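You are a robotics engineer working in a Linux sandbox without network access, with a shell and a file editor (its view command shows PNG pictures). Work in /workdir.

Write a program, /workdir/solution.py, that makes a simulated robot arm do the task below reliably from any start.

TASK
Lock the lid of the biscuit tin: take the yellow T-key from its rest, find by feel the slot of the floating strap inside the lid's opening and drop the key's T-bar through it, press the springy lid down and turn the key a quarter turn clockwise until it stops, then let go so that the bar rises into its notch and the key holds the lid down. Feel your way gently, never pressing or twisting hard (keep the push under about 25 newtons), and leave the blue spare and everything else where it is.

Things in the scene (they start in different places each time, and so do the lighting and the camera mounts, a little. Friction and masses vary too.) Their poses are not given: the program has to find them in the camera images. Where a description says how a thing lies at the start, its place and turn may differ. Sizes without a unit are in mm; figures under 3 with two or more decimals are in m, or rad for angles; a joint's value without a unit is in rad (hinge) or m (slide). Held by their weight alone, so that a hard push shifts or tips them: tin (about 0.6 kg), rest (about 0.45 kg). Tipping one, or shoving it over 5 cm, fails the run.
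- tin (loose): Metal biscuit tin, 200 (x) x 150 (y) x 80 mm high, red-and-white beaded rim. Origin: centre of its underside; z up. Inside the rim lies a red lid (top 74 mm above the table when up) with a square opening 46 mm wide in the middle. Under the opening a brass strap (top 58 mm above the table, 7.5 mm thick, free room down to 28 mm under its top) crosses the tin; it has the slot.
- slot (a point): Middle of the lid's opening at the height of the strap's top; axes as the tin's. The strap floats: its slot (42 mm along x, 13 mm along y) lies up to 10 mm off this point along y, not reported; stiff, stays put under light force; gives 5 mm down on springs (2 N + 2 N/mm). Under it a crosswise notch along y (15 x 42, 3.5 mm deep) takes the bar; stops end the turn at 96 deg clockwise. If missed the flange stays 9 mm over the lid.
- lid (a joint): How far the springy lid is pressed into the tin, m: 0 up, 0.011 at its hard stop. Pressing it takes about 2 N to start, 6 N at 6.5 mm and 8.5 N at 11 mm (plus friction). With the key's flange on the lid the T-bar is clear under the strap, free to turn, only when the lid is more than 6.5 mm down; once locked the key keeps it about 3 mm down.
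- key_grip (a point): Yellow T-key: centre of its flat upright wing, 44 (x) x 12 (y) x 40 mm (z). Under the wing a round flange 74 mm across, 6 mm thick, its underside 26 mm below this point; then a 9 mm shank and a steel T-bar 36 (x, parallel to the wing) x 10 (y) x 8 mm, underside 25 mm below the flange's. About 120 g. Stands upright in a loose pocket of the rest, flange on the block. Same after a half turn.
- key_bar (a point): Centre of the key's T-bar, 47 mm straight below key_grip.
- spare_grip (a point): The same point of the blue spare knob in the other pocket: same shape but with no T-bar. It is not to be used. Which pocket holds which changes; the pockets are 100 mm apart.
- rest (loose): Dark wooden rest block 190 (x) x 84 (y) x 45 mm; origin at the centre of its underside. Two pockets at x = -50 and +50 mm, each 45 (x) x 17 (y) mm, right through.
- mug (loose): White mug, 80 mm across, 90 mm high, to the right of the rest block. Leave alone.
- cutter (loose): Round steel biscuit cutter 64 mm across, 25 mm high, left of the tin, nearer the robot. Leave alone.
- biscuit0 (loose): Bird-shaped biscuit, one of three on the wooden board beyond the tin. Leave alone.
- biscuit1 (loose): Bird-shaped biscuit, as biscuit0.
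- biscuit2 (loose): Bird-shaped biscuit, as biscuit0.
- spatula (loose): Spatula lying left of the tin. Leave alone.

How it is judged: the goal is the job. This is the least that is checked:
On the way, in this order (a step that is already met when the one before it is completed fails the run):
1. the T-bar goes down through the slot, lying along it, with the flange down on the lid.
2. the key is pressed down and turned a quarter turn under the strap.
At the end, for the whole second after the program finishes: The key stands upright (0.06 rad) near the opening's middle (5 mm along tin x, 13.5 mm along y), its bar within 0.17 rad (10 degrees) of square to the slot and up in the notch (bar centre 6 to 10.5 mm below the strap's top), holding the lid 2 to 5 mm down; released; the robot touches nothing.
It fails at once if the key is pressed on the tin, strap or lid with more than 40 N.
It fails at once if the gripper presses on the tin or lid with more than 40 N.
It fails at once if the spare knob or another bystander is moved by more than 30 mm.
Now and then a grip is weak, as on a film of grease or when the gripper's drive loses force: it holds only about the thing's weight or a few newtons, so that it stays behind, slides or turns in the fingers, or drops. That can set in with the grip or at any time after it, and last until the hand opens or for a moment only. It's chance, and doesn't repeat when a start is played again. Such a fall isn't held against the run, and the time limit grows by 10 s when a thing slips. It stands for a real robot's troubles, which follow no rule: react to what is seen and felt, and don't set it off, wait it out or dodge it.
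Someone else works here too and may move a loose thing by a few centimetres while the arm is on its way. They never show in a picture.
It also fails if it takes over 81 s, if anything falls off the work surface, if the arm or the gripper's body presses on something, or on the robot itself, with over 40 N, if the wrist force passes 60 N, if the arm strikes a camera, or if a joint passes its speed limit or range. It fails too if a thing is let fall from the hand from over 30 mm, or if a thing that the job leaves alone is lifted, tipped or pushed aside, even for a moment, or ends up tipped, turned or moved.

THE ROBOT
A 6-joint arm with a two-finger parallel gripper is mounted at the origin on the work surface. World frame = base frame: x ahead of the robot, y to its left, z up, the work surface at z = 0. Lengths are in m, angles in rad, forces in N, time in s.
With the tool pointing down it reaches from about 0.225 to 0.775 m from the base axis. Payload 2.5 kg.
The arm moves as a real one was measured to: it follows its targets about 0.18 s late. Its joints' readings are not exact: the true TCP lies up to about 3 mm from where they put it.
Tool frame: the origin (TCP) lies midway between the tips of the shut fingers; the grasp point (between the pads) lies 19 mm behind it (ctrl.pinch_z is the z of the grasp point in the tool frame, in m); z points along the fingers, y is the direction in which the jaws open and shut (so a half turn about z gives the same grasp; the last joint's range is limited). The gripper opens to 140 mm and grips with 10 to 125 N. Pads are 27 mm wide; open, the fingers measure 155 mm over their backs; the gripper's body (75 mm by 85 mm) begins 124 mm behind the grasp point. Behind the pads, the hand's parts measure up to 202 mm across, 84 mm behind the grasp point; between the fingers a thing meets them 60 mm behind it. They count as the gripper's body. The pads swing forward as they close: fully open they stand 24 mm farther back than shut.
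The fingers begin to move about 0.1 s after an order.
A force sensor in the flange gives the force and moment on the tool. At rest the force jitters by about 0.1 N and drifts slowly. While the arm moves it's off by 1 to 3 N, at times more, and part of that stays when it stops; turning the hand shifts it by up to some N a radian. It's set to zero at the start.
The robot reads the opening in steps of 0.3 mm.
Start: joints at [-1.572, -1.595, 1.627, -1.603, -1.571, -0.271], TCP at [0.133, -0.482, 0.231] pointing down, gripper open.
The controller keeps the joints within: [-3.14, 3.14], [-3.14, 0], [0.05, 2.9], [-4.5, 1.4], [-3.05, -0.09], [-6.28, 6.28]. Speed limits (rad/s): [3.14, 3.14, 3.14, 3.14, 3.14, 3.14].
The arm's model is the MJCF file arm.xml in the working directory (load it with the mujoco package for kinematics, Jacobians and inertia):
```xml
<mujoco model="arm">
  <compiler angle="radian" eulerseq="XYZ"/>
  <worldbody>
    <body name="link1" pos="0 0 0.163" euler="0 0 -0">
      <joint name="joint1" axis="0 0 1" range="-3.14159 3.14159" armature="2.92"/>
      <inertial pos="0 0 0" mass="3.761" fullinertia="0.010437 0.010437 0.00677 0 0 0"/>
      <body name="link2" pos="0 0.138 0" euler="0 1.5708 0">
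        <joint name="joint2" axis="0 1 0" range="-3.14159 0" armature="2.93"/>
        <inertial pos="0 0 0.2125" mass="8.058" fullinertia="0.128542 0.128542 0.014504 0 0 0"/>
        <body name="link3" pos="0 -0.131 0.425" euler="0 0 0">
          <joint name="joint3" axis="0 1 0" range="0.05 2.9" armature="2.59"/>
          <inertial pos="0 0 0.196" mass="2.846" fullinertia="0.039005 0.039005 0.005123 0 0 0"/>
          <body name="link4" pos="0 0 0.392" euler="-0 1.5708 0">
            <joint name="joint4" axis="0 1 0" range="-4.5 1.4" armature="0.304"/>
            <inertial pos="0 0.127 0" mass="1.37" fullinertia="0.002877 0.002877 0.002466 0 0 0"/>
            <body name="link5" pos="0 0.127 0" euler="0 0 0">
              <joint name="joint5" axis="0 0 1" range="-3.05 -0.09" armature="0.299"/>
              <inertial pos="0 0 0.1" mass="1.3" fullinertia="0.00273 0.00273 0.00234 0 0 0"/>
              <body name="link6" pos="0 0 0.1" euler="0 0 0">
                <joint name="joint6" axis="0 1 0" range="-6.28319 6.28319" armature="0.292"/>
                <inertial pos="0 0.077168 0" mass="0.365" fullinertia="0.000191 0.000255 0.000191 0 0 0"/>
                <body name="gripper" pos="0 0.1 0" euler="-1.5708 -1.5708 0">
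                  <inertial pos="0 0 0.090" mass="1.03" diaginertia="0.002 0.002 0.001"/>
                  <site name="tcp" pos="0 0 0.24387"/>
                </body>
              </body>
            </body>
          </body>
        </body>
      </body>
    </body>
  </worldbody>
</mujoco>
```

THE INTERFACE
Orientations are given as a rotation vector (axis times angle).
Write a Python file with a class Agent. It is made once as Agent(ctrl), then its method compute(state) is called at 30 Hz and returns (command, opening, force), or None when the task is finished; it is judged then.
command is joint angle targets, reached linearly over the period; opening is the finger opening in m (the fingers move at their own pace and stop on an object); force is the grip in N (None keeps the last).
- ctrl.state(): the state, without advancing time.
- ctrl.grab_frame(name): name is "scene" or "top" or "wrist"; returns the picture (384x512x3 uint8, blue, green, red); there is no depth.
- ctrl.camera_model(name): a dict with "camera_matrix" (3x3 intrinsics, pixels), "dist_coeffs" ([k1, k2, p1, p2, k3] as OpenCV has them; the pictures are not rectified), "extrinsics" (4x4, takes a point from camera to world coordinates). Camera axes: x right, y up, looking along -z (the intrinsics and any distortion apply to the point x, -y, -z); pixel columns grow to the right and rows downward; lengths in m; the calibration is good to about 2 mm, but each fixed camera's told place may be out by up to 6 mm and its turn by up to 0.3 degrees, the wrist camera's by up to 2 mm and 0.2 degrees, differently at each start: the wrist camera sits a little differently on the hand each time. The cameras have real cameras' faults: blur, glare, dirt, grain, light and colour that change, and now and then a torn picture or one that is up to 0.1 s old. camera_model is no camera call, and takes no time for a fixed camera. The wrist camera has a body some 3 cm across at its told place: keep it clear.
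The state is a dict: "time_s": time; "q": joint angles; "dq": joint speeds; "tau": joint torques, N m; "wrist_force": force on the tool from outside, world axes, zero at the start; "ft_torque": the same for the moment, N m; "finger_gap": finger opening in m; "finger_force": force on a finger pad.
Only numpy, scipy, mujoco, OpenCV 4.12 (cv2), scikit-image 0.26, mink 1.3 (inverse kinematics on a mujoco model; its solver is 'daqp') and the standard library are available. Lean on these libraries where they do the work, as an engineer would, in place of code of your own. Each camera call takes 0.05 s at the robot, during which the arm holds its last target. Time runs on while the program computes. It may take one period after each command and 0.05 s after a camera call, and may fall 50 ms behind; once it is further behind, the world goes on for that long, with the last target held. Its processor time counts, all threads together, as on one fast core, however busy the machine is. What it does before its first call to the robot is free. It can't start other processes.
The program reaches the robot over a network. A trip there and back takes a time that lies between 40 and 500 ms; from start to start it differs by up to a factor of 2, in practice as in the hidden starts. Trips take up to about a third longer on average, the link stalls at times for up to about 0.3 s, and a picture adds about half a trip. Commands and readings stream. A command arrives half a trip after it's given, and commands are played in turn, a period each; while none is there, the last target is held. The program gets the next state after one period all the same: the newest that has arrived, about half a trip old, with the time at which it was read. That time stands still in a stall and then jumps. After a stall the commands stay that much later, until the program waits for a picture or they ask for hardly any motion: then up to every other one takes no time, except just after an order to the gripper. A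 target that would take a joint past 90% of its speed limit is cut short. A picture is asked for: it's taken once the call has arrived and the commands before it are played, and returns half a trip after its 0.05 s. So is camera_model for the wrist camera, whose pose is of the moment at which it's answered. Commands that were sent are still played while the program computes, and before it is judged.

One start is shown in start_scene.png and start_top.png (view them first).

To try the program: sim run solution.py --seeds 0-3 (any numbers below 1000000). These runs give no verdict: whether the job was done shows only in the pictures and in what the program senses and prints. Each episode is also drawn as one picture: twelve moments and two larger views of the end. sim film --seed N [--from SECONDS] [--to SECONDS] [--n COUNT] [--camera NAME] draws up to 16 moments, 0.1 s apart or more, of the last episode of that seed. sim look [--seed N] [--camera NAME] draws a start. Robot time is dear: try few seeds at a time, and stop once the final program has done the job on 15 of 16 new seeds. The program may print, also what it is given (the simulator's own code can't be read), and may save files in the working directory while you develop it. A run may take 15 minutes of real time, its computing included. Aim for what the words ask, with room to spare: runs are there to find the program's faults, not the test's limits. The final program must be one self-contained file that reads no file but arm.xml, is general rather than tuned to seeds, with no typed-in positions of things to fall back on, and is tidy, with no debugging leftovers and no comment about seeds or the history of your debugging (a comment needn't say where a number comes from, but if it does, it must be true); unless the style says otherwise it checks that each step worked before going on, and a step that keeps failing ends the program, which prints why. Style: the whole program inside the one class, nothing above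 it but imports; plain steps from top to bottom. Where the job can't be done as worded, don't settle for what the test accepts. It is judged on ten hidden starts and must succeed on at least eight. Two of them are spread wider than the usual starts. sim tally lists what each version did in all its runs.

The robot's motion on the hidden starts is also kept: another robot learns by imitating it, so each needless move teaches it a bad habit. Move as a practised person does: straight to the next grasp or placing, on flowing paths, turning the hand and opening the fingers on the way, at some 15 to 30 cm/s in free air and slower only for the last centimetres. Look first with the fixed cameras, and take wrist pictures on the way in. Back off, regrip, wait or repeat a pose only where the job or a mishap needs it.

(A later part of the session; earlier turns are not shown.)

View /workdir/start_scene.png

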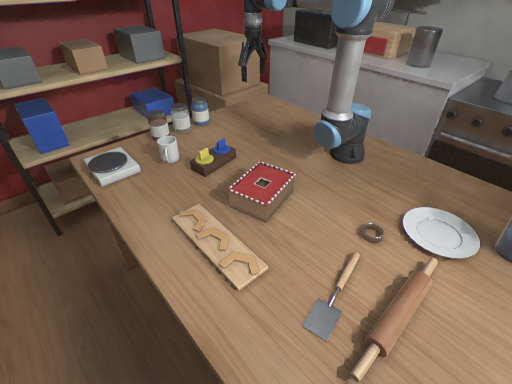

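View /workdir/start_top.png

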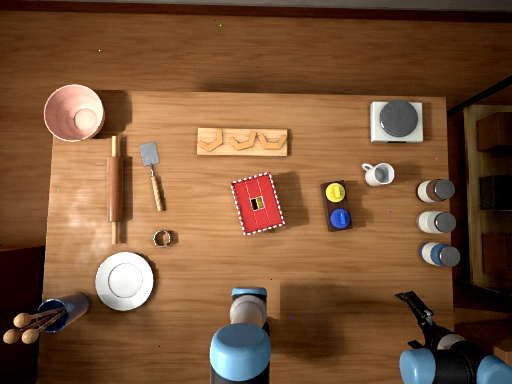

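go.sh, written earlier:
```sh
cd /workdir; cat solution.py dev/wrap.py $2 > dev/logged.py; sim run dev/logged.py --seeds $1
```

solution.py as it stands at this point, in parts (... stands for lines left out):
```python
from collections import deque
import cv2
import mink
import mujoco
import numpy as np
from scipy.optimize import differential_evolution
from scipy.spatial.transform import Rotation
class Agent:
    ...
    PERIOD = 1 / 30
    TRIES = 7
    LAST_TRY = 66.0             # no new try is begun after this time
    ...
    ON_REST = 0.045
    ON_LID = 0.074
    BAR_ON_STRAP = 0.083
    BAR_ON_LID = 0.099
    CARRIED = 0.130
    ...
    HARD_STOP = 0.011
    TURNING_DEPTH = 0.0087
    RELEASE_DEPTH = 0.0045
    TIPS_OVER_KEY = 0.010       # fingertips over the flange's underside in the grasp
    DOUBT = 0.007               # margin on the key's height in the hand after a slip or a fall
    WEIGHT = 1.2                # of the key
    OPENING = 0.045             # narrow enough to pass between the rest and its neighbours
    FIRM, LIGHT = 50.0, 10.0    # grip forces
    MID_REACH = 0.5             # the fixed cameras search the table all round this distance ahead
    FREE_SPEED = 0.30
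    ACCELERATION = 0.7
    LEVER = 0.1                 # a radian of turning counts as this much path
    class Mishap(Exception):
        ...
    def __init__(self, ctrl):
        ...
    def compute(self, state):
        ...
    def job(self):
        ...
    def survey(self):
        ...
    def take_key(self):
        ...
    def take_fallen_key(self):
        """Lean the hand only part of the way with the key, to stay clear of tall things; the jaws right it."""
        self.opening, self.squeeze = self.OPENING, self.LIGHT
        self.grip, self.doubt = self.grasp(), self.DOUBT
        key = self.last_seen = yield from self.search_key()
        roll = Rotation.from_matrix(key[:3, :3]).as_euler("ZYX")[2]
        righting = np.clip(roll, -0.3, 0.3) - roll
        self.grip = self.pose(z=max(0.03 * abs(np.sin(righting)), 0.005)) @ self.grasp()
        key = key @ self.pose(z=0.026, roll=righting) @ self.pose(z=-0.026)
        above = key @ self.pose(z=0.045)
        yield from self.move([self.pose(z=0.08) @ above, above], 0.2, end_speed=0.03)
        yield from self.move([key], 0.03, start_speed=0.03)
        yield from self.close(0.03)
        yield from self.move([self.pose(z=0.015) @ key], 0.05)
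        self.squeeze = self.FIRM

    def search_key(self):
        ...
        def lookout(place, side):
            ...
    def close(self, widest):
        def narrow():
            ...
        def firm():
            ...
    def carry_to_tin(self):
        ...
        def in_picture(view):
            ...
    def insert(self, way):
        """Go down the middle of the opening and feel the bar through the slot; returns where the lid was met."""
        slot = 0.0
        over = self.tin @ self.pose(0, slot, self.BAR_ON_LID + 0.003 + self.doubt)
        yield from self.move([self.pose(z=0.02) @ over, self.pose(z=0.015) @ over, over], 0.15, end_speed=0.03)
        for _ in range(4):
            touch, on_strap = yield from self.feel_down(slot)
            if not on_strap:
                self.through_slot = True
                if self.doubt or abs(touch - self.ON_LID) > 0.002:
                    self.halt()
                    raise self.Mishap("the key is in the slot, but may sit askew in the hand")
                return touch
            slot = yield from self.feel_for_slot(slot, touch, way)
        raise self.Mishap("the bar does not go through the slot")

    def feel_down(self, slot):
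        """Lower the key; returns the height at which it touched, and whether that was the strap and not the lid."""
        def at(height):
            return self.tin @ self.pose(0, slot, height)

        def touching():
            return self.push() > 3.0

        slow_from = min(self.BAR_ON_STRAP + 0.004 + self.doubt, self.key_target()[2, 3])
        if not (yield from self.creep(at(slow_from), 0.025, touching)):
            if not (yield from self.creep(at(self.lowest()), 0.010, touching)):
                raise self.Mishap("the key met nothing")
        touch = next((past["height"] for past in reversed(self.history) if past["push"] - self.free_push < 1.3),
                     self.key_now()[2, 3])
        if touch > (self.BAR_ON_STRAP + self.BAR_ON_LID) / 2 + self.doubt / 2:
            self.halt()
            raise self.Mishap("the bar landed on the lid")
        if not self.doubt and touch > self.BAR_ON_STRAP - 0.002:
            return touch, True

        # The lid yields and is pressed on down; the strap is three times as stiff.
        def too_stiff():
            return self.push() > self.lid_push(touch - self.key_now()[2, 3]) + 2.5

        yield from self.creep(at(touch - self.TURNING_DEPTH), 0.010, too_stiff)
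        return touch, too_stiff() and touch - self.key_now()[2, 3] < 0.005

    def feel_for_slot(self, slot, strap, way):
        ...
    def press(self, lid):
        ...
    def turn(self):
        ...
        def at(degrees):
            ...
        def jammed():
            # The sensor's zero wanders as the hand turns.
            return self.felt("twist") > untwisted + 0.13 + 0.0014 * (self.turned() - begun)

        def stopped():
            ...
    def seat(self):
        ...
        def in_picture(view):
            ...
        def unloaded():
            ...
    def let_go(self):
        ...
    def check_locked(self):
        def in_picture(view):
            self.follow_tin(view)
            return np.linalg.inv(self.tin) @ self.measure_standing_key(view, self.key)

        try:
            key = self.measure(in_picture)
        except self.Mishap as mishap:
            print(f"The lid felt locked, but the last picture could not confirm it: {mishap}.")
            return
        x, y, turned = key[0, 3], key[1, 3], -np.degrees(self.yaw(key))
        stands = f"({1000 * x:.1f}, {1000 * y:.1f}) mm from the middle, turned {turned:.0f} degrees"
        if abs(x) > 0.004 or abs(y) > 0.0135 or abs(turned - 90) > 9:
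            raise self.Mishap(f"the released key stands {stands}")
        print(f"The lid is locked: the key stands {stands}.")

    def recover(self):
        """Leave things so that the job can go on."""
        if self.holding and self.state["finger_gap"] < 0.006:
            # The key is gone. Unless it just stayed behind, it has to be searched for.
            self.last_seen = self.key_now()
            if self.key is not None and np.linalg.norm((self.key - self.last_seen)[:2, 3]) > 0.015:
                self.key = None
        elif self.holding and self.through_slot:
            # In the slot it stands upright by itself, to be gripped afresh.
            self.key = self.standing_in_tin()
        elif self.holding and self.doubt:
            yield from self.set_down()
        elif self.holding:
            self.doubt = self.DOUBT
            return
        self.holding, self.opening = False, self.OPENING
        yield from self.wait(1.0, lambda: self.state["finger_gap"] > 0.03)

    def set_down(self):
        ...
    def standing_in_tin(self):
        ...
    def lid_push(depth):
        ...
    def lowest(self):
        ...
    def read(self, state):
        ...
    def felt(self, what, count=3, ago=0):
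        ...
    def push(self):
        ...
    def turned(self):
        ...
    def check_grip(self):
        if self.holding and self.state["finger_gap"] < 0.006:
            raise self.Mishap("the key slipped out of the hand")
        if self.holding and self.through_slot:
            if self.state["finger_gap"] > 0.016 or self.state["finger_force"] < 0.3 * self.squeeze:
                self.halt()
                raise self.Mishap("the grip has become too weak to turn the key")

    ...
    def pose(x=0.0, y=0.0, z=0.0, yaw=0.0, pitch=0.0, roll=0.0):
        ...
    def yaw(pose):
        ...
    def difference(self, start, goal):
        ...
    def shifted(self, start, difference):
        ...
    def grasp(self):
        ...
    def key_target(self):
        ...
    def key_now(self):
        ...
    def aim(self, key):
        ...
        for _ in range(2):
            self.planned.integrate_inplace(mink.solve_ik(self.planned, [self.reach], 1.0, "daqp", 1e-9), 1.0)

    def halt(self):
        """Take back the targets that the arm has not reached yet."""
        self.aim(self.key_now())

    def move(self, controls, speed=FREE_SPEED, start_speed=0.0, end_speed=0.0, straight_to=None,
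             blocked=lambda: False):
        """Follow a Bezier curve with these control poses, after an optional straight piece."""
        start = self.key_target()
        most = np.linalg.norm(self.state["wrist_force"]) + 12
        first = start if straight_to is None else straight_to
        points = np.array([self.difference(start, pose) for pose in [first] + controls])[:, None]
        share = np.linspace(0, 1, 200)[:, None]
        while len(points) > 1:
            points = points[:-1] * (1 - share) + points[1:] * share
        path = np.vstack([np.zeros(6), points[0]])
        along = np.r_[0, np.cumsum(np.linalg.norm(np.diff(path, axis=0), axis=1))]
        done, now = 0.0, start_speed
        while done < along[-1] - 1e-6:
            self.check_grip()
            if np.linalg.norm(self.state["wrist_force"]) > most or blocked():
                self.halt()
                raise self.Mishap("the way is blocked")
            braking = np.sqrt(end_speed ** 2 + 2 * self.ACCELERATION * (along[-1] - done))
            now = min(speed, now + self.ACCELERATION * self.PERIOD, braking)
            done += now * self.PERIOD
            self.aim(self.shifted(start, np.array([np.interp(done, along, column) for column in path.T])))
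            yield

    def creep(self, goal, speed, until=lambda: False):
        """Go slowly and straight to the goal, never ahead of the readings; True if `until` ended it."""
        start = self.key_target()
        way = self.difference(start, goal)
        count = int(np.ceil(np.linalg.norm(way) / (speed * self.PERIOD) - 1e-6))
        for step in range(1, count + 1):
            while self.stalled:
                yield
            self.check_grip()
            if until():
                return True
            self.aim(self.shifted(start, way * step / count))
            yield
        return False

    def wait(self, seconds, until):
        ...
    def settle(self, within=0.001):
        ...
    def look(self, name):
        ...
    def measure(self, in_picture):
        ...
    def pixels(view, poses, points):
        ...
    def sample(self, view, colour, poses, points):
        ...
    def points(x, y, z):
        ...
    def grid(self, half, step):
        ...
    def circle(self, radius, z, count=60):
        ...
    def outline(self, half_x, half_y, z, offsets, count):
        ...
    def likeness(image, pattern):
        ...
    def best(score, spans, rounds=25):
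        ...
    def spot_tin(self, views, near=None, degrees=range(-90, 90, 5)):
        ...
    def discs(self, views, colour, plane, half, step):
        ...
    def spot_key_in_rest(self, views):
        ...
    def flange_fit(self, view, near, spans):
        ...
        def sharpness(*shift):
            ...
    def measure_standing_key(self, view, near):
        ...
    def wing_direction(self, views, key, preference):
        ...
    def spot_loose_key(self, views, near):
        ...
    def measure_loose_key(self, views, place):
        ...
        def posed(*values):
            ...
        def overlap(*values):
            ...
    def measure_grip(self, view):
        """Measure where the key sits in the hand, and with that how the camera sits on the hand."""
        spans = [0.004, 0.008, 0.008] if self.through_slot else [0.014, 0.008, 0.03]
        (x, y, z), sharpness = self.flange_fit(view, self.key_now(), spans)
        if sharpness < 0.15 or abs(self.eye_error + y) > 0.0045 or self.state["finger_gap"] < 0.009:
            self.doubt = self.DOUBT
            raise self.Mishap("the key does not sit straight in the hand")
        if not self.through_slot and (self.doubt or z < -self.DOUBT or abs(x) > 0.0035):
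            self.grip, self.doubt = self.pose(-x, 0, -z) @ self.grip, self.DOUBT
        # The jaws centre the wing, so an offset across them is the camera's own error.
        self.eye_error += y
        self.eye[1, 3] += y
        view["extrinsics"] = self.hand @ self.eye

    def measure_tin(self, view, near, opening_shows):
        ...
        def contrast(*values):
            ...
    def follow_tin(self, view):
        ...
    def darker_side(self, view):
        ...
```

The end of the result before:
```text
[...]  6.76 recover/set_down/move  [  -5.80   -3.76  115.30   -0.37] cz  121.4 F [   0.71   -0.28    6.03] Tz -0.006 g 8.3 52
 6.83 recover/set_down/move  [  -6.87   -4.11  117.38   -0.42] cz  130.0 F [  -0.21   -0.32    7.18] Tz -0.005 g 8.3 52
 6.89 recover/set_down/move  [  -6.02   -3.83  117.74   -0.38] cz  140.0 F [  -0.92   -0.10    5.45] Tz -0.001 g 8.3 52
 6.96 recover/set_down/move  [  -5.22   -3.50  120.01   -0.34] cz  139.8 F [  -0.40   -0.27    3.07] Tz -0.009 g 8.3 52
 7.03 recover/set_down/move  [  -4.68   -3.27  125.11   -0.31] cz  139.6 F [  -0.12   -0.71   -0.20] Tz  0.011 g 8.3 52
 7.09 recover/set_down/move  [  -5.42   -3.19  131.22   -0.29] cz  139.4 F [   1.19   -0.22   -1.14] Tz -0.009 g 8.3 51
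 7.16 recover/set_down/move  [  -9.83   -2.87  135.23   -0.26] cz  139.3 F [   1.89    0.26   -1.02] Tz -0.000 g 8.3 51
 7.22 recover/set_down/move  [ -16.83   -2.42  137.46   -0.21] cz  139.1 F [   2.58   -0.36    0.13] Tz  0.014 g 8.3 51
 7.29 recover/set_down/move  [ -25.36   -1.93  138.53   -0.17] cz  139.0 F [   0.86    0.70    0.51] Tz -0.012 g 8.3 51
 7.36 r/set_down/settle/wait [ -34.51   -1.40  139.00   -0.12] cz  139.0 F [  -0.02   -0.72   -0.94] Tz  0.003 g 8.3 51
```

```bash
cd /workdir; python3 - <<'E'
s=open('solution.py').read()
def rep(a,b):
    global s
    assert s.count(a)==1,(a,s.count(a)); s=s.replace(a,b)
rep('''above, above], 0.2, end_speed=0.03)
        yield from self.move([key], 0.03, start_speed=0.03)
''','''above, above], 0.2)
        yield from self.settle()
        self.free_push = self.felt("push", 5)
        if (yield from self.creep(key, 0.013, lambda: self.push() > 3.0)):
            # Something is in a finger's way: take the wing higher up.
            self.grip = self.pose(z=(np.linalg.inv(key) @ self.key_now())[2, 3] + 0.002) @ self.grip
            self.aim(key)
''')
rep('''speed=FREE_SPEED, start_speed=0.0, end_speed=0.0, straight_to=None,
             blocked=lambda: False):''','''speed=FREE_SPEED, end_speed=0.0, straight_to=None, blocked=lambda: False):''')
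rep("done, now = 0.0, start_speed","done = now = 0.0")
rep('''self.pose(z=0.015) @ over, over], 0.15, end_speed=0.03)''','''self.pose(z=0.015) @ over, over], 0.15,
                             end_speed=0.03, blocked=lambda: self.push() > 4.5)''')
rep('''        if self.holding and self.state["finger_gap"] < 0.006:
            # The key is gone. Unless it just stayed behind, it has to be searched for.
            self.last_seen = self.key_now()
''','''        here = self.key_now()
        yield from self.wait(0.2, lambda: self.state["finger_gap"] < 0.006)
        if self.holding and self.state["finger_gap"] < 0.006:
            # The key is gone. Unless it just stayed behind, it has to be searched for.
            self.last_seen = here
''')
rep('''        if self.holding and self.state["finger_gap"] < 0.006:
            raise self.Mishap("the key slipped out of the hand")
''','''        if self.holding and self.state["finger_gap"] < 0.009:
            self.doubt = self.DOUBT
            raise self.Mishap("the key slipped from between the pads")
''')
rep(''' > 0.0045 or self.state["finger_gap"] < 0.009:''',''' > 0.0045:''')
rep("never ahead of the readings;","pausing while the readings stall;")
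rep('''        yield from self.move([self.pose(z=0.015) @ key], 0.05)
        self.squeeze = self.FIRM
''','''        yield from self.move([self.pose(z=0.015) @ key], 0.05)
        self.squeeze = self.FIRM
        self.grip_is_new = True
'''.replace("        self.grip_is_new = True\n",""))
open('solution.py','w').write(s)
E
bash dev/go.sh 25-26 dev/drop.py
```

```text
seed 25: ran (36.96 s, 0.76 s of it while the program computed)
  peaks (forces smoothed over 0.04 s; joint_speed as a share of its limit): {'wrist_N': 14.3, 'joint_speed': 0.41}
  printed:
    DROP 0 4.3333
    At 4.8 s: the key slipped from between the pads.
    loose [ 0.443 -0.26   0.017] [-15.392   0.356 -40.849]
    At 22.2 s: the key is in the slot, but may sit askew in the hand.
    The lid is locked: the key stands (1.8, -3.6) mm from the middle, turned 90 degrees.
    LOG dev/runs/220380853927853_6850.pkl
seed 26: ran (47.0 s, 2.01 s of it while the program computed)
  peaks (forces smoothed over 0.04 s; joint_speed as a share of its limit): {'wrist_N': 6.36, 'joint_speed': 0.26}
  printed:
    DROP 0 4.4417
    At 5.2 s: the key slipped from between the pads.
    loose [ 0.471 -0.147  0.026] [ 10.145   6.646 -42.289]
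    At 12.9 s: the jaws did not close firmly on the wing.
    loose [ 0.474 -0.153  0.026] [  7.311   6.881 -42.941]
    At 20.4 s: the jaws did not close firmly on the wing.
    loose [ 0.479 -0.161  0.026] [  3.551   6.176 -42.432]
    At 28.1 s: the jaws did not close firmly on the wing.
    At 32.7 s: the key does not lie so that its wing can be gripped.
    loose [ 0.483 -0.169  0.027] [ -2.208   0.304 -42.723]
    At 40.7 s: the jaws did not close firmly on the wing.
    At 45.1 s: the key does not lie so that its wing can be gripped.
    Giving up for the reason above: no tries or time left.
    LOG dev/runs/220390135852382_6852.pkl
seed 25 drawn, picture: /workdir/pics/film_31_25.png
seed 26 drawn, picture: /workdir/pics/film_31_26.png
2 run
```

```bash
cd /workdir; sim run solution.py --seeds 100-107
```

```text
seed 100: ran (17.68 s, 0.39 s of it while the program computed)
  peaks (forces smoothed over 0.04 s; joint_speed as a share of its limit): {'wrist_N': 5.89, 'joint_speed': 0.41}
  printed:
    The lid is locked: the key stands (0.3, -3.4) mm from the middle, turned 91 degrees.
seed 101: ran (17.68 s, 0.39 s of it while the program computed)
  peaks (forces smoothed over 0.04 s; joint_speed as a share of its limit): {'wrist_N': 5.41, 'joint_speed': 0.41}
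  printed:
    The lid is locked: the key stands (0.3, 7.7) mm from the middle, turned 88 degrees.
seed 102: ran (15.8 s, 0.4 s of it while the program computed)
  peaks (forces smoothed over 0.04 s; joint_speed as a share of its limit): {'wrist_N': 6.73, 'joint_speed': 0.41}; upsets: ['tin was moved 26 mm at 4.9 s']
  printed:
    The lid is locked: the key stands (0.8, 0.4) mm from the middle, turned 89 degrees.
seed 103: ran (18.86 s, 0.38 s of it while the program computed)
  peaks (forces smoothed over 0.04 s; joint_speed as a share of its limit): {'wrist_N': 5.81, 'joint_speed': 0.41}; upsets: ['tin was moved 18 mm at 5.4 s']
  printed:
    The lid is locked: the key stands (0.6, -10.5) mm from the middle, turned 92 degrees.
seed 104: ran (25.02 s, 0.4 s of it while the program computed)
  peaks (forces smoothed over 0.04 s; joint_speed as a share of its limit): {'wrist_N': 14.93, 'joint_speed': 0.41}
  printed:
    At 11.3 s: the key is in the slot, but may sit askew in the hand.
    The lid is locked: the key stands (0.6, 2.6) mm from the middle, turned 90 degrees.
seed 105: ran (16.84 s, 0.38 s of it while the program computed)
  peaks (forces smoothed over 0.04 s; joint_speed as a share of its limit): {'wrist_N': 5.45, 'joint_speed': 0.41}; upsets: ['tin was moved 29 mm at 5.3 s']
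  printed:
    The lid is locked: the key stands (0.5, -2.2) mm from the middle, turned 83 degrees.
seed 106: ran (19.53 s, 0.37 s of it while the program computed)
  peaks (forces smoothed over 0.04 s; joint_speed as a share of its limit): {'wrist_N': 6.37, 'joint_speed': 0.41}
  printed:
    The lid is locked: the key stands (0.5, 6.9) mm from the middle, turned 91 degrees.
seed 107: ran (21.14 s, 0.45 s of it while the program computed)
  peaks (forces smoothed over 0.04 s; joint_speed as a share of its limit): {'wrist_N': 5.65, 'joint_speed': 0.41}
  printed:
    At 5.0 s: the key slipped from between the pads.
    The lid is locked: the key stands (0.2, -4.3) mm from the middle, turned 87 degrees.
seed 100 drawn, picture: /workdir/pics/film_39_100.png
seed 101 drawn, picture: /workdir/pics/film_39_101.png
seed 102 drawn, picture: /workdir/pics/film_39_102.png
seed 103 drawn, picture: /workdir/pics/film_39_103.png
seed 104 drawn, picture: /workdir/pics/film_39_104.png
seed 105 drawn, picture: /workdir/pics/film_39_105.png
seed 106 drawn, picture: /workdir/pics/film_39_106.png
seed 107 drawn, picture: /workdir/pics/film_39_107.png
8 run
```

```bash
cd /workdir; python3 - <<'E'
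import cv2,numpy as np
o=[cv2.resize(cv2.imread(f'pics/film_39_{s}.png')[800:1000,190:430],None,fx=1.7,fy=1.7,interpolation=cv2.INTER_CUBIC) for s in range(100,108)]
cv2.imwrite('/tmp/m.png',np.vstack([np.hstack(o[:4]),np.hstack(o[4:])]))
E
sim film --seed 104 --from 6 --to 12 --n 12 --camera wrist
```

View /tmp/m.png

```text
picture: /workdir/pics/part_1_104.png
```

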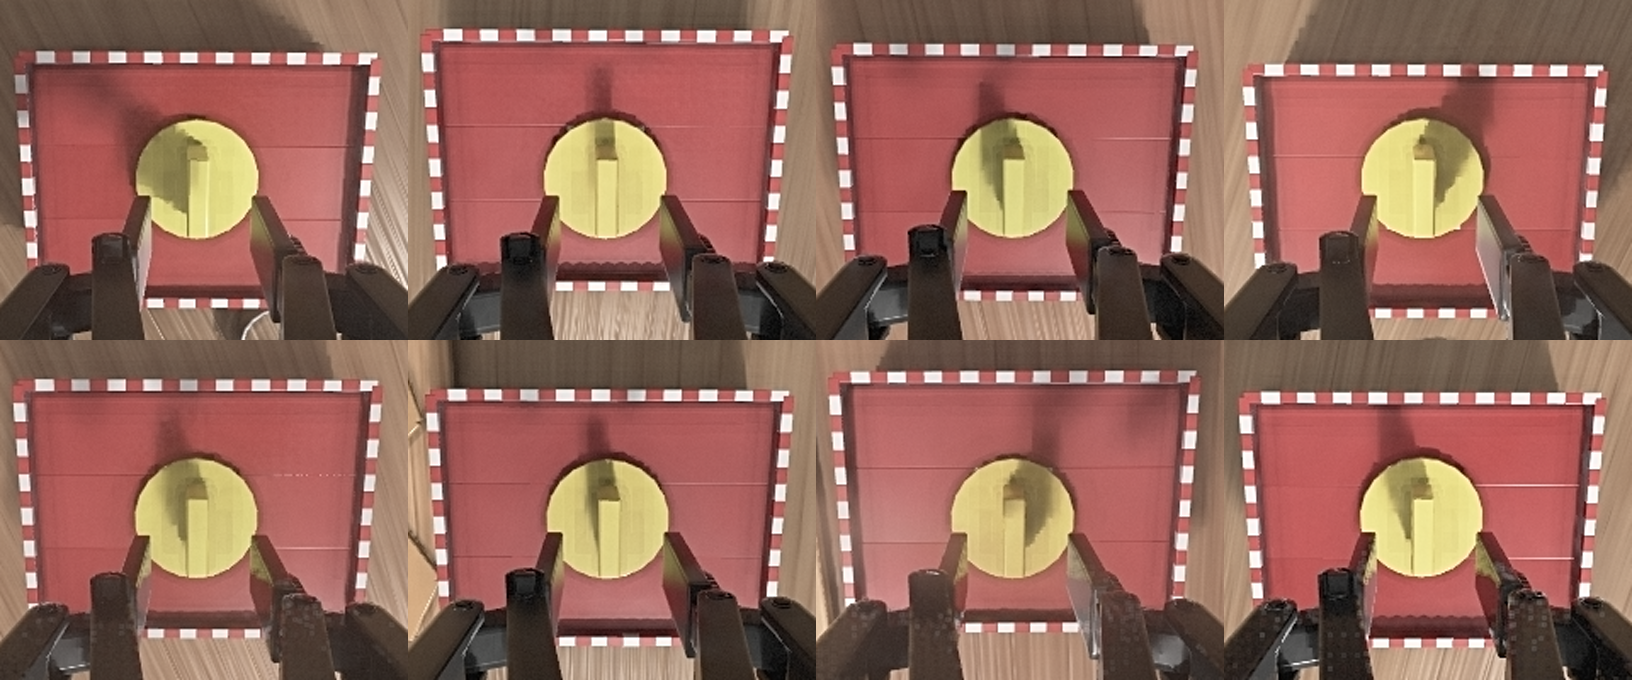

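```bash
cd /workdir; cat > dev/pr.py <<'E'
_B2=Agent
class Agent(_B2):
    def feel_down(s,slot):
        r=yield from super().feel_down(slot); print('touch',r,s.doubt,s.free_push); return r
    def flange_fit(s,v,n,sp):
        r=super().flange_fit(v,n,sp); print('fit',r[0]*1e3,r[1]); return r
E
bash dev/go.sh 104 dev/pr.py
```

View /workdir/pics/part_1_104.png

```text
seed 104: ran (17.67 s, 0.37 s of it while the program computed)
  peaks (forces smoothed over 0.04 s; joint_speed as a share of its limit): {'wrist_N': 6.63, 'joint_speed': 0.41}
  printed:
    fit [ 0.68  -1.156  1.401] 0.37086182832717896
    fit [ 0.406 -1.124] 0.36973220109939575
    fit [-0.347  1.011 -1.336] 0.5809600353240967
    touch (np.float64(0.08315333067633084), True) 0.0 -1.71770935036954
    touch (np.float64(0.07440033253063208), np.False_) 0.0 -1.71770935036954
    fit [ 0.321 -0.245  0.783] 0.6513073444366455
    fit [ 0.334  0.446 -1.697] 0.6391079425811768
    fit [0.891 0.355] 0.638580858707428
    The lid is locked: the key stands (0.5, 3.3) mm from the middle, turned 90 degrees.
    LOG dev/runs/220492420661122_18481.pkl
seed 104 drawn, picture: /workdir/pics/film_40_104.png
1 run
```

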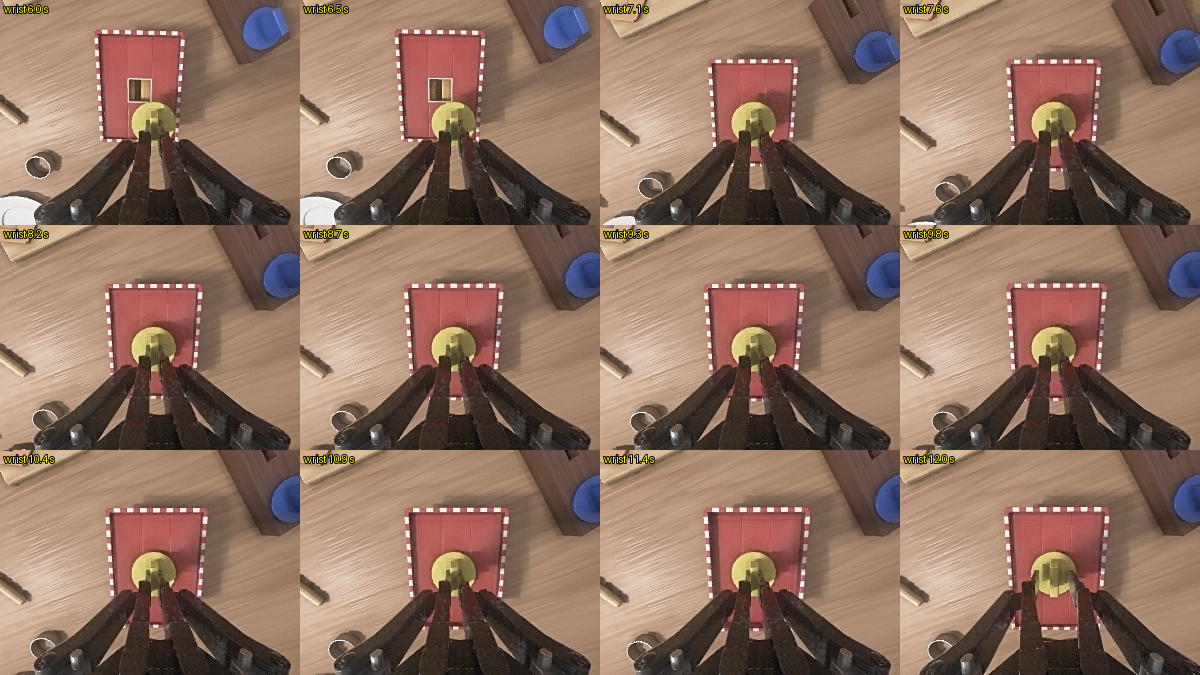

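```bash
cd /workdir; python3 - <<'E'
import pickle,glob,numpy as np
for f in sorted(glob.glob('dev/runs/*')):
    L=pickle.load(open(f,'rb'))['log']
    i=next((i for i,l in enumerate(L) if l['w'].startswith('insert')),None)
    if i is None: continue
    b=np.mean([l['wrist_force'][2] for l in L[i-5:i]])
    a=[l['wrist_force'][2] for l in L[i:i+90] if 'feel_down' in l['w'] and 0.086<l['now'][2,3]<0.096]
    T=[l for l in L if l['w']=='turn/move']
    if a and T:
        j=L.index(T[0]) if 0 else next(k for k,l in enumerate(L) if l is T[0]); u=np.mean([l['ft_torque'][2] for l in L[j-10:j]])
        tw=np.convolve([l['ft_torque'][2] for l in T],np.ones(3)/3,'valid'); ang=[-np.degrees(np.arctan2(*(np.linalg.inv(l['tin'])@l['now'])[1::-1,0])) for l in T][2:]
        E=[l for l in L if l['w']=='turn/creep']
        print(f[-10:],f'{b:.2f} {np.mean(a)-b:+.2f} sd {np.std(a):.2f}  jam {np.max(tw-u-0.0014*np.array(ang)):.3f} stop', round(-np.degrees(np.arctan2(*(np.linalg.inv(E[-1]['tin'])@E[-1]['now'])[1::-1,0])),1) if E else '')
E
```

```text
_10266.pkl -1.02 +0.20 sd 0.25  jam 0.041 stop 96.8
_10263.pkl -0.47 -0.20 sd 0.26  jam 0.060 stop 98.2
_10265.pkl -1.06 +0.38 sd 0.30  jam 0.066 stop 96.9
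_13541.pkl -1.49 +0.54 sd 0.14  jam 0.051 stop 94.0
_13539.pkl -0.98 +0.03 sd 0.26  jam 0.063 stop 95.6
_15458.pkl -0.83 +0.40 sd 0.27  jam 0.059 stop 95.2
_15455.pkl -1.49 +0.63 sd 0.24  jam 0.122 stop 99.1
_21367.pkl -1.15 +0.71 sd 0.73  jam 0.048 stop 96.9
_21363.pkl -1.16 +0.71 sd 0.65  jam 0.038 stop 97.8
_21365.pkl -1.27 +0.31 sd 0.22  jam 0.056 stop 95.1
_21368.pkl -0.94 +0.13 sd 0.18  jam 0.034 stop 95.1
_26436.pkl -1.16 +0.27 sd 0.22  jam 0.049 stop 92.7
_26432.pkl -1.12 +0.05 sd 0.35  jam 0.059 stop 92.6
_26438.pkl -0.86 +0.38 sd 0.31  jam 0.043 stop 96.7
_26437.pkl -1.43 +0.11 sd 0.24  jam 0.047 stop 96.4
_27706.pkl -0.75 +0.02 sd 0.25  jam 0.050 stop 95.5
_27739.pkl -1.21 +0.02 sd 0.27  jam 0.050 stop 91.9
_27736.pkl -0.79 -0.18 sd 0.34  jam 0.063 stop 96.4
_27742.pkl -0.95 +0.06 sd 0.34  jam 0.069 stop 92.3
9_1583.pkl -1.25 +0.26 sd 0.25  jam 0.053 stop 87.7
6_1581.pkl -0.95 +0.43 sd 0.38  jam 0.041 stop 94.1
3_6850.pkl -0.37 -0.10 sd 0.31  jam 0.050 stop 96.8
_18481.pkl -1.73 +0.57 sd 0.28  jam 0.050 stop 94.5
```

```bash
cd /workdir; python3 - <<'E'
s=open('solution.py').read()
def rep(a,b):
    global s
    assert s.count(a)==1,(a,s.count(a)); s=s.replace(a,b)
rep("self.free_push < 1.3)","self.free_push < 1.5)")
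rep("untwisted + 0.13 +","untwisted + 0.10 +")
rep('''        if abs(x) > 0.004 or abs(y) > 0.0135 or abs(turned - 90) > 9:''','''        # The notch sets the angle; the picture, with the wing's shadow in it, only rules out a gross error.
        if abs(x) > 0.004 or abs(y) > 0.0135 or abs(turned - 90) > 15:''')
rep('turned {turned:.0f} degrees','turned about {turned:.0f} degrees')
open('solution.py','w').write(s)
E
awk 'length>120{print FILENAME": "FNR}' solution.py; sim run solution.py --seeds 200-207 | grep -v drawn
```

```text
seed 200: ran (17.78 s, 0.35 s of it while the program computed)
  peaks (forces smoothed over 0.04 s; joint_speed as a share of its limit): {'wrist_N': 6.96, 'joint_speed': 0.41}
  printed:
    The lid is locked: the key stands (0.6, 2.8) mm from the middle, turned about 93 degrees.
seed 201: ran (20.87 s, 0.42 s of it while the program computed)
  peaks (forces smoothed over 0.04 s; joint_speed as a share of its limit): {'wrist_N': 6.31, 'joint_speed': 0.41}
  printed:
    At 4.6 s: the key slipped from between the pads.
    The lid is locked: the key stands (0.5, -0.7) mm from the middle, turned about 90 degrees.
seed 202: ran (18.34 s, 0.34 s of it while the program computed)
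  peaks (forces smoothed over 0.04 s; joint_speed as a share of its limit): {'wrist_N': 6.13, 'joint_speed': 0.41}
  printed:
    The lid is locked: the key stands (0.6, -4.8) mm from the middle, turned about 92 degrees.
seed 203: ran (18.99 s, 0.34 s of it while the program computed)
  peaks (forces smoothed over 0.04 s; joint_speed as a share of its limit): {'wrist_N': 5.77, 'joint_speed': 0.41}; upsets: ['tin was moved 23 mm at 5.7 s']
  printed:
    The lid is locked: the key stands (0.3, -9.8) mm from the middle, turned about 86 degrees.
seed 204: ran (17.33 s, 0.37 s of it while the program computed)
  peaks (forces smoothed over 0.04 s; joint_speed as a share of its limit): {'wrist_N': 5.9, 'joint_speed': 0.41}
  printed:
    The lid is locked: the key stands (0.5, -0.5) mm from the middle, turned about 90 degrees.
seed 205: ran (17.37 s, 0.37 s of it while the program computed)
  peaks (forces smoothed over 0.04 s; joint_speed as a share of its limit): {'wrist_N': 6.85, 'joint_speed': 0.41}; upsets: ['tin was moved 21 mm at 5.8 s']
  printed:
    The lid is locked: the key stands (0.5, -1.3) mm from the middle, turned about 86 degrees.
seed 206: ran (26.93 s, 0.49 s of it while the program computed)
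  peaks (forces smoothed over 0.04 s; joint_speed as a share of its limit): {'wrist_N': 15.73, 'joint_speed': 0.41}; upsets: ['tin was moved 22 mm at 5.7 s']
  printed:
    At 10.3 s: the key is in the slot, but may sit askew in the hand.
    At 13.4 s: the grip has become too weak to turn the key.
    The lid is locked: the key stands (0.6, 4.2) mm from the middle, turned about 89 degrees.
seed 207: ran (18.14 s, 0.35 s of it while the program computed)
  peaks (forces smoothed over 0.04 s; joint_speed as a share of its limit): {'wrist_N': 7.33, 'joint_speed': 0.41}; upsets: ['tin was moved 16 mm at 5.3 s']
  printed:
    The lid is locked: the key stands (0.6, -4.9) mm from the middle, turned about 91 degrees.
8 run
```

```bash
cd /workdir; sim run solution.py --seeds 208-215 | grep -v drawn; python3 - <<'E'
import cv2,numpy as np,glob
o=[cv2.resize(cv2.imread(glob.glob(f'pics/film_*_{s}.png')[0])[800:1000,190:430],None,fx=1.5,fy=1.5,interpolation=cv2.INTER_CUBIC) for s in range(200,216)]
cv2.imwrite('/tmp/m.png',np.vstack([np.hstack(o[i:i+4]) for i in range(0,16,4)]))
o=[cv2.imread(glob.glob(f'pics/film_*_{s}.png')[0]) for s in range(200,216)]
o=[np.hstack([i[40:190,40:260],i[490:640,940:1160]]) for i in o]
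cv2.imwrite('/tmp/n.png',np.vstack([np.hstack(o[i:i+4]) for i in range(0,16,4)]))
E
sim tally solution.py
```

View /tmp/m.png

View /tmp/n.png

```text
seed 208: ran (18.48 s, 0.36 s of it while the program computed)
  peaks (forces smoothed over 0.04 s; joint_speed as a share of its limit): {'wrist_N': 7.13, 'joint_speed': 0.41}
  printed:
    The lid is locked: the key stands (0.5, 3.5) mm from the middle, turned about 88 degrees.
seed 209: ran (16.9 s, 0.37 s of it while the program computed)
  peaks (forces smoothed over 0.04 s; joint_speed as a share of its limit): {'wrist_N': 6.63, 'joint_speed': 0.45}
  printed:
    The lid is locked: the key stands (0.6, 6.5) mm from the middle, turned about 88 degrees.
seed 210: ran (19.22 s, 0.38 s of it while the program computed)
  peaks (forces smoothed over 0.04 s; joint_speed as a share of its limit): {'wrist_N': 6.09, 'joint_speed': 0.41}; upsets: ['tin was moved 23 mm at 6.1 s']
  printed:
    The lid is locked: the key stands (0.5, 5.9) mm from the middle, turned about 88 degrees.
seed 211: ran (27.25 s, 0.47 s of it while the program computed)
  peaks (forces smoothed over 0.04 s; joint_speed as a share of its limit): {'wrist_N': 14.54, 'joint_speed': 0.41}; upsets: ['tin was moved 22 mm at 8.5 s']
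  printed:
    At 5.1 s: the key slipped from between the pads.
    At 14.1 s: the key is in the slot, but may sit askew in the hand.
    The lid is locked: the key stands (0.5, 8.6) mm from the middle, turned about 94 degrees.
seed 212: ran (23.94 s, 0.37 s of it while the program computed)
  peaks (forces smoothed over 0.04 s; joint_speed as a share of its limit): {'wrist_N': 13.49, 'joint_speed': 0.41}
  printed:
    At 10.2 s: the key is in the slot, but may sit askew in the hand.
    The lid is locked: the key stands (0.7, -5.9) mm from the middle, turned about 90 degrees.
seed 213: ran (17.92 s, 0.37 s of it while the program computed)
  peaks (forces smoothed over 0.04 s; joint_speed as a share of its limit): {'wrist_N': 6.55, 'joint_speed': 0.41}
  printed:
    The lid is locked: the key stands (0.6, -2.3) mm from the middle, turned about 93 degrees.
seed 214: ran (18.26 s, 0.38 s of it while the program computed)
  peaks (forces smoothed over 0.04 s; joint_speed as a share of its limit): {'wrist_N': 7.12, 'joint_speed': 0.41}; upsets: ['tin was moved 24 mm at 3.5 s']
  printed:
    The lid is locked: the key stands (0.5, -4.7) mm from the middle, turned about 95 degrees.
seed 215: ran (20.88 s, 0.42 s of it while the program computed)
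  peaks (forces smoothed over 0.04 s; joint_speed as a share of its limit): {'wrist_N': 6.0, 'joint_speed': 0.41}; upsets: ['tin was moved 25 mm at 8.6 s']
  printed:
    At 4.9 s: the key slipped from between the pads.
    The lid is locked: the key stands (0.5, -0.9) mm from the middle, turned about 90 degrees.
8 run
versions 1-1: 1 runs
version 2, dev/probe1.py: 2 runs, on seeds 2-3; peak wrist force 6 N, highest fall 0 mm, largest shift of a thing to be left alone 0 mm
version 3, dev/logged.py: 1 runs, on seeds 4; peak wrist force 18 N, highest fall 0 mm, largest shift of a thing to be left alone 0 mm
version 4, dev/logged.py: 3 runs, on seeds 5-7; peak wrist force 7 N, highest fall 0 mm, largest shift of a thing to be left alone 0 mm
version 5, dev/logged.py: 2 runs, on seeds 8-9; peak wrist force 7 N, highest fall 0 mm, largest shift of a thing to be left alone 0 mm
version 6, dev/logged.py: 4 runs, on seeds 10-13; peak wrist force 46 N, highest fall 72 mm, largest shift of a thing to be left alone 0 mm
version 7, dev/logged.py: 4 runs, on seeds 13-16; peak wrist force 17 N, highest fall 79 mm, largest shift of a thing to be left alone 1 mm
version 8, dev/logged.py: 8 runs, on seeds 17-24; peak wrist force 15 N, highest fall 0 mm, largest shift of a thing to be left alone 0 mm
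version 9, dev/logged.py: 4 runs, on seeds 25-28; peak wrist force 51 N, highest fall 88 mm, largest shift of a thing to be left alone 1 mm
version 10, dev/logged.py: 2 runs, on seeds 25-26; peak wrist force 14 N, highest fall 81 mm, largest shift of a thing to be left alone 34 mm
version 11, solution.py: 8 runs, on seeds 100-107; peak wrist force 15 N, highest fall 0 mm, largest shift of a thing to be left alone 0 mm
version 12, dev/logged.py: 1 runs, on seeds 104; peak wrist force 7 N, highest fall 0 mm, largest shift of a thing to be left alone 0 mm
version 13, solution.py as it stands: 16 runs, on seeds 200-215; peak wrist force 16 N, highest fall 0 mm, largest shift of a thing to be left alone 0 mm
```

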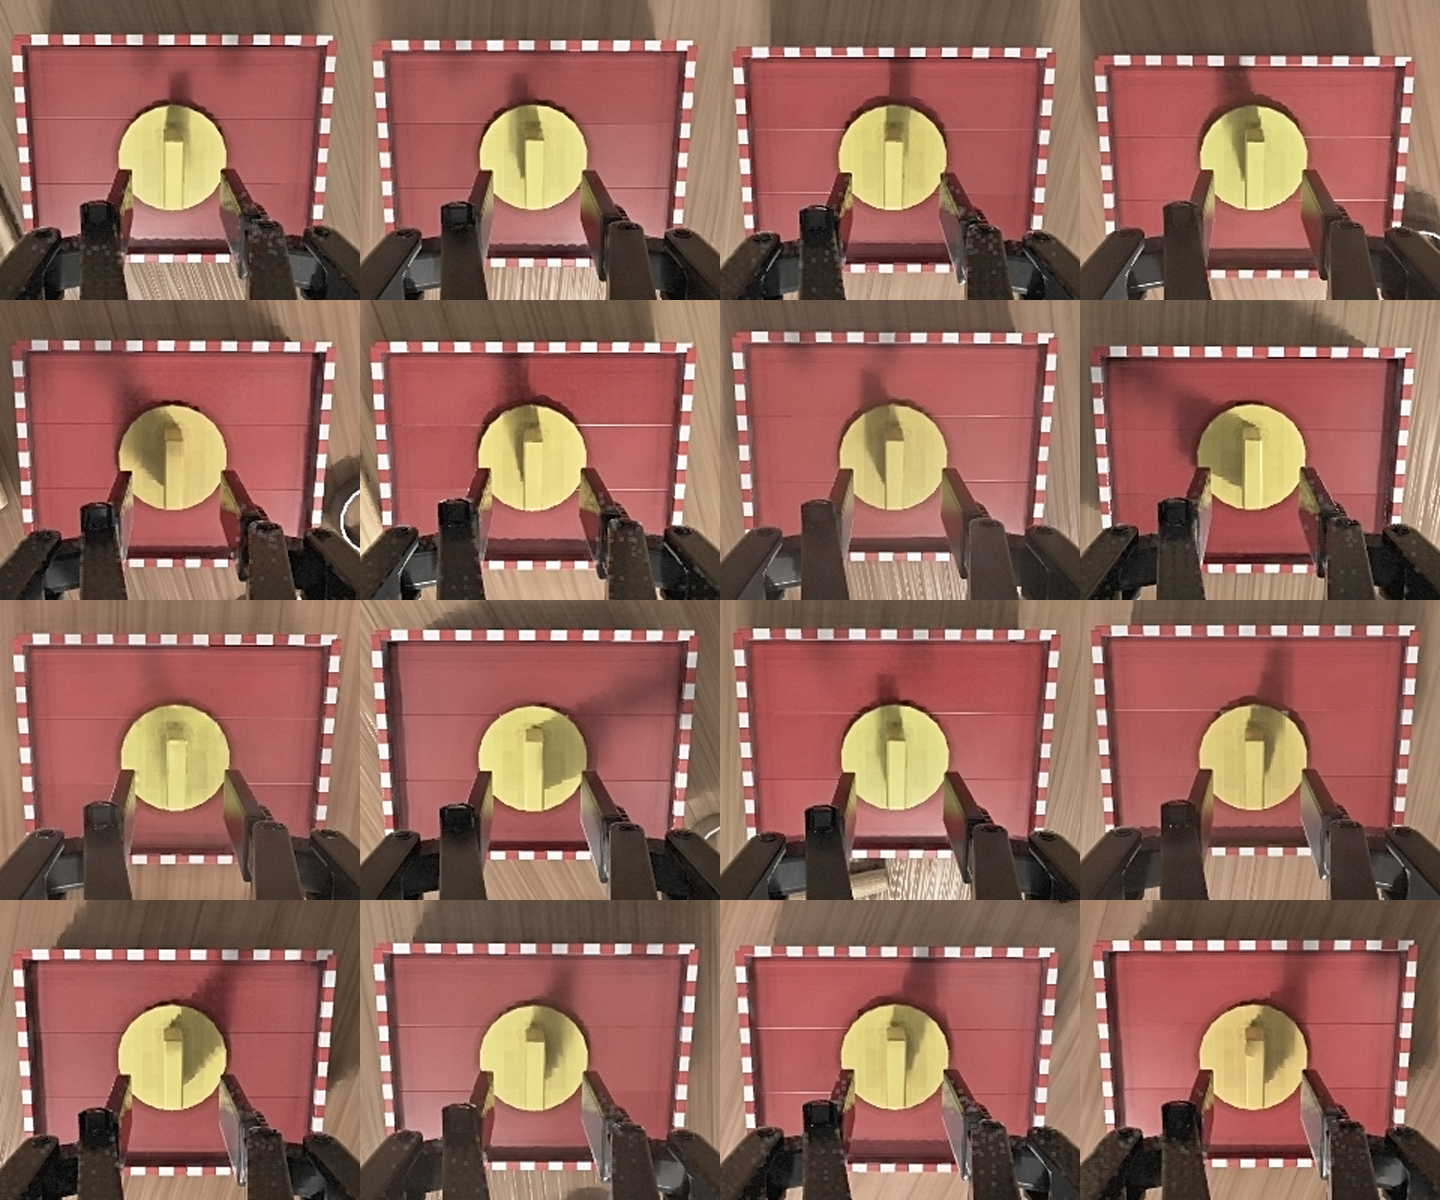

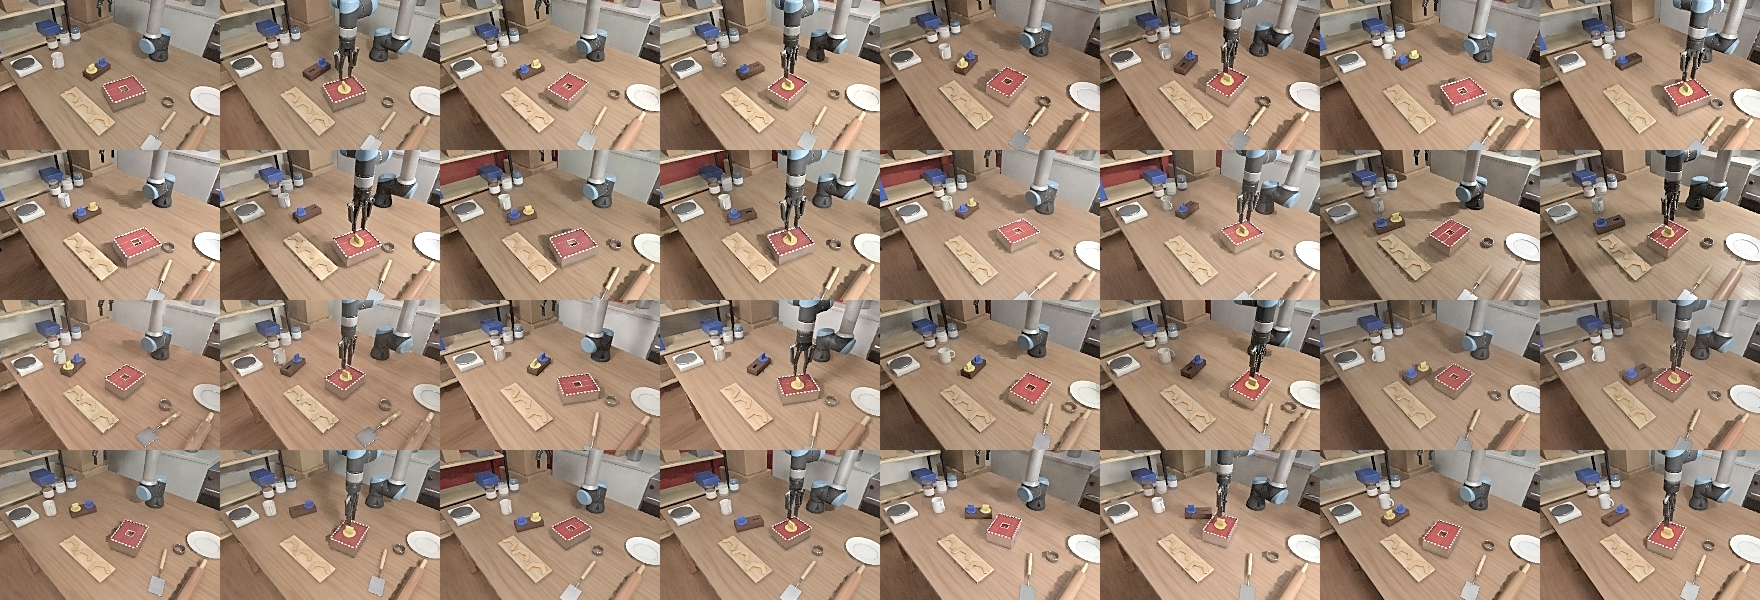

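```bash
cd /workdir; cat > /tmp/f.py <<'E'
import subprocess,cv2,numpy as np
for s,a,b in((206,6.4,10.1),(211,10.0,13.9),(212,6.2,10.0),(213,6.2,10.0),(208,6.4,10.3)):
    f=subprocess.run(f'sim film --seed {s} --from {a} --to {b} --n 2 --camera wrist',shell=True,capture_output=True,text=True).stdout.split()[-1]
    im=cv2.imread(f).astype(np.float32); W=im.shape[1]//2 if im.shape[1]/im.shape[0]>2 else im.shape[1]; out=[]
    for k in (0,1):
        x=im[:,k*W:(k+1)*W]; l=2*x[...,1]-x[...,0]-x[...,2]; c=int(W*0.515); p=l[:,c-3:c+4].mean(1); H=len(p)
        lo=int(H*.42); g=np.diff(p[lo:int(H*.49)]); i=g.argmax(); w=np.maximum(g[max(i-2,0):i+3],0)
        out.append((lo+(w*np.arange(max(i-2,0),max(i-2,0)+len(w))).sum()/w.sum())*384/H)
    print(s,im.shape,np.round(out,2),'shift px',round(out[1]-out[0],2))
E
python3 /tmp/f.py; rm -rf __pycache__; head -12 solution.py; wc -l solution.py
```

```text
206 (450, 1200, 3) [175.69 174.88] shift px -0.81
211 (450, 1200, 3) [174.89 174.27] shift px -0.63
212 (450, 1200, 3) [175.02 174.97] shift px -0.05
213 (450, 1200, 3) [175.71 175.75] shift px 0.04
208 (450, 1200, 3) [175.68 175.66] shift px -0.02
from collections import deque

import cv2
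import mink
import mujoco
import numpy as np
from scipy.optimize import differential_evolution
from scipy.spatial.transform import Rotation


class Agent:
    """Locks the biscuit tin with the yellow T-key.
771 solution.py
```

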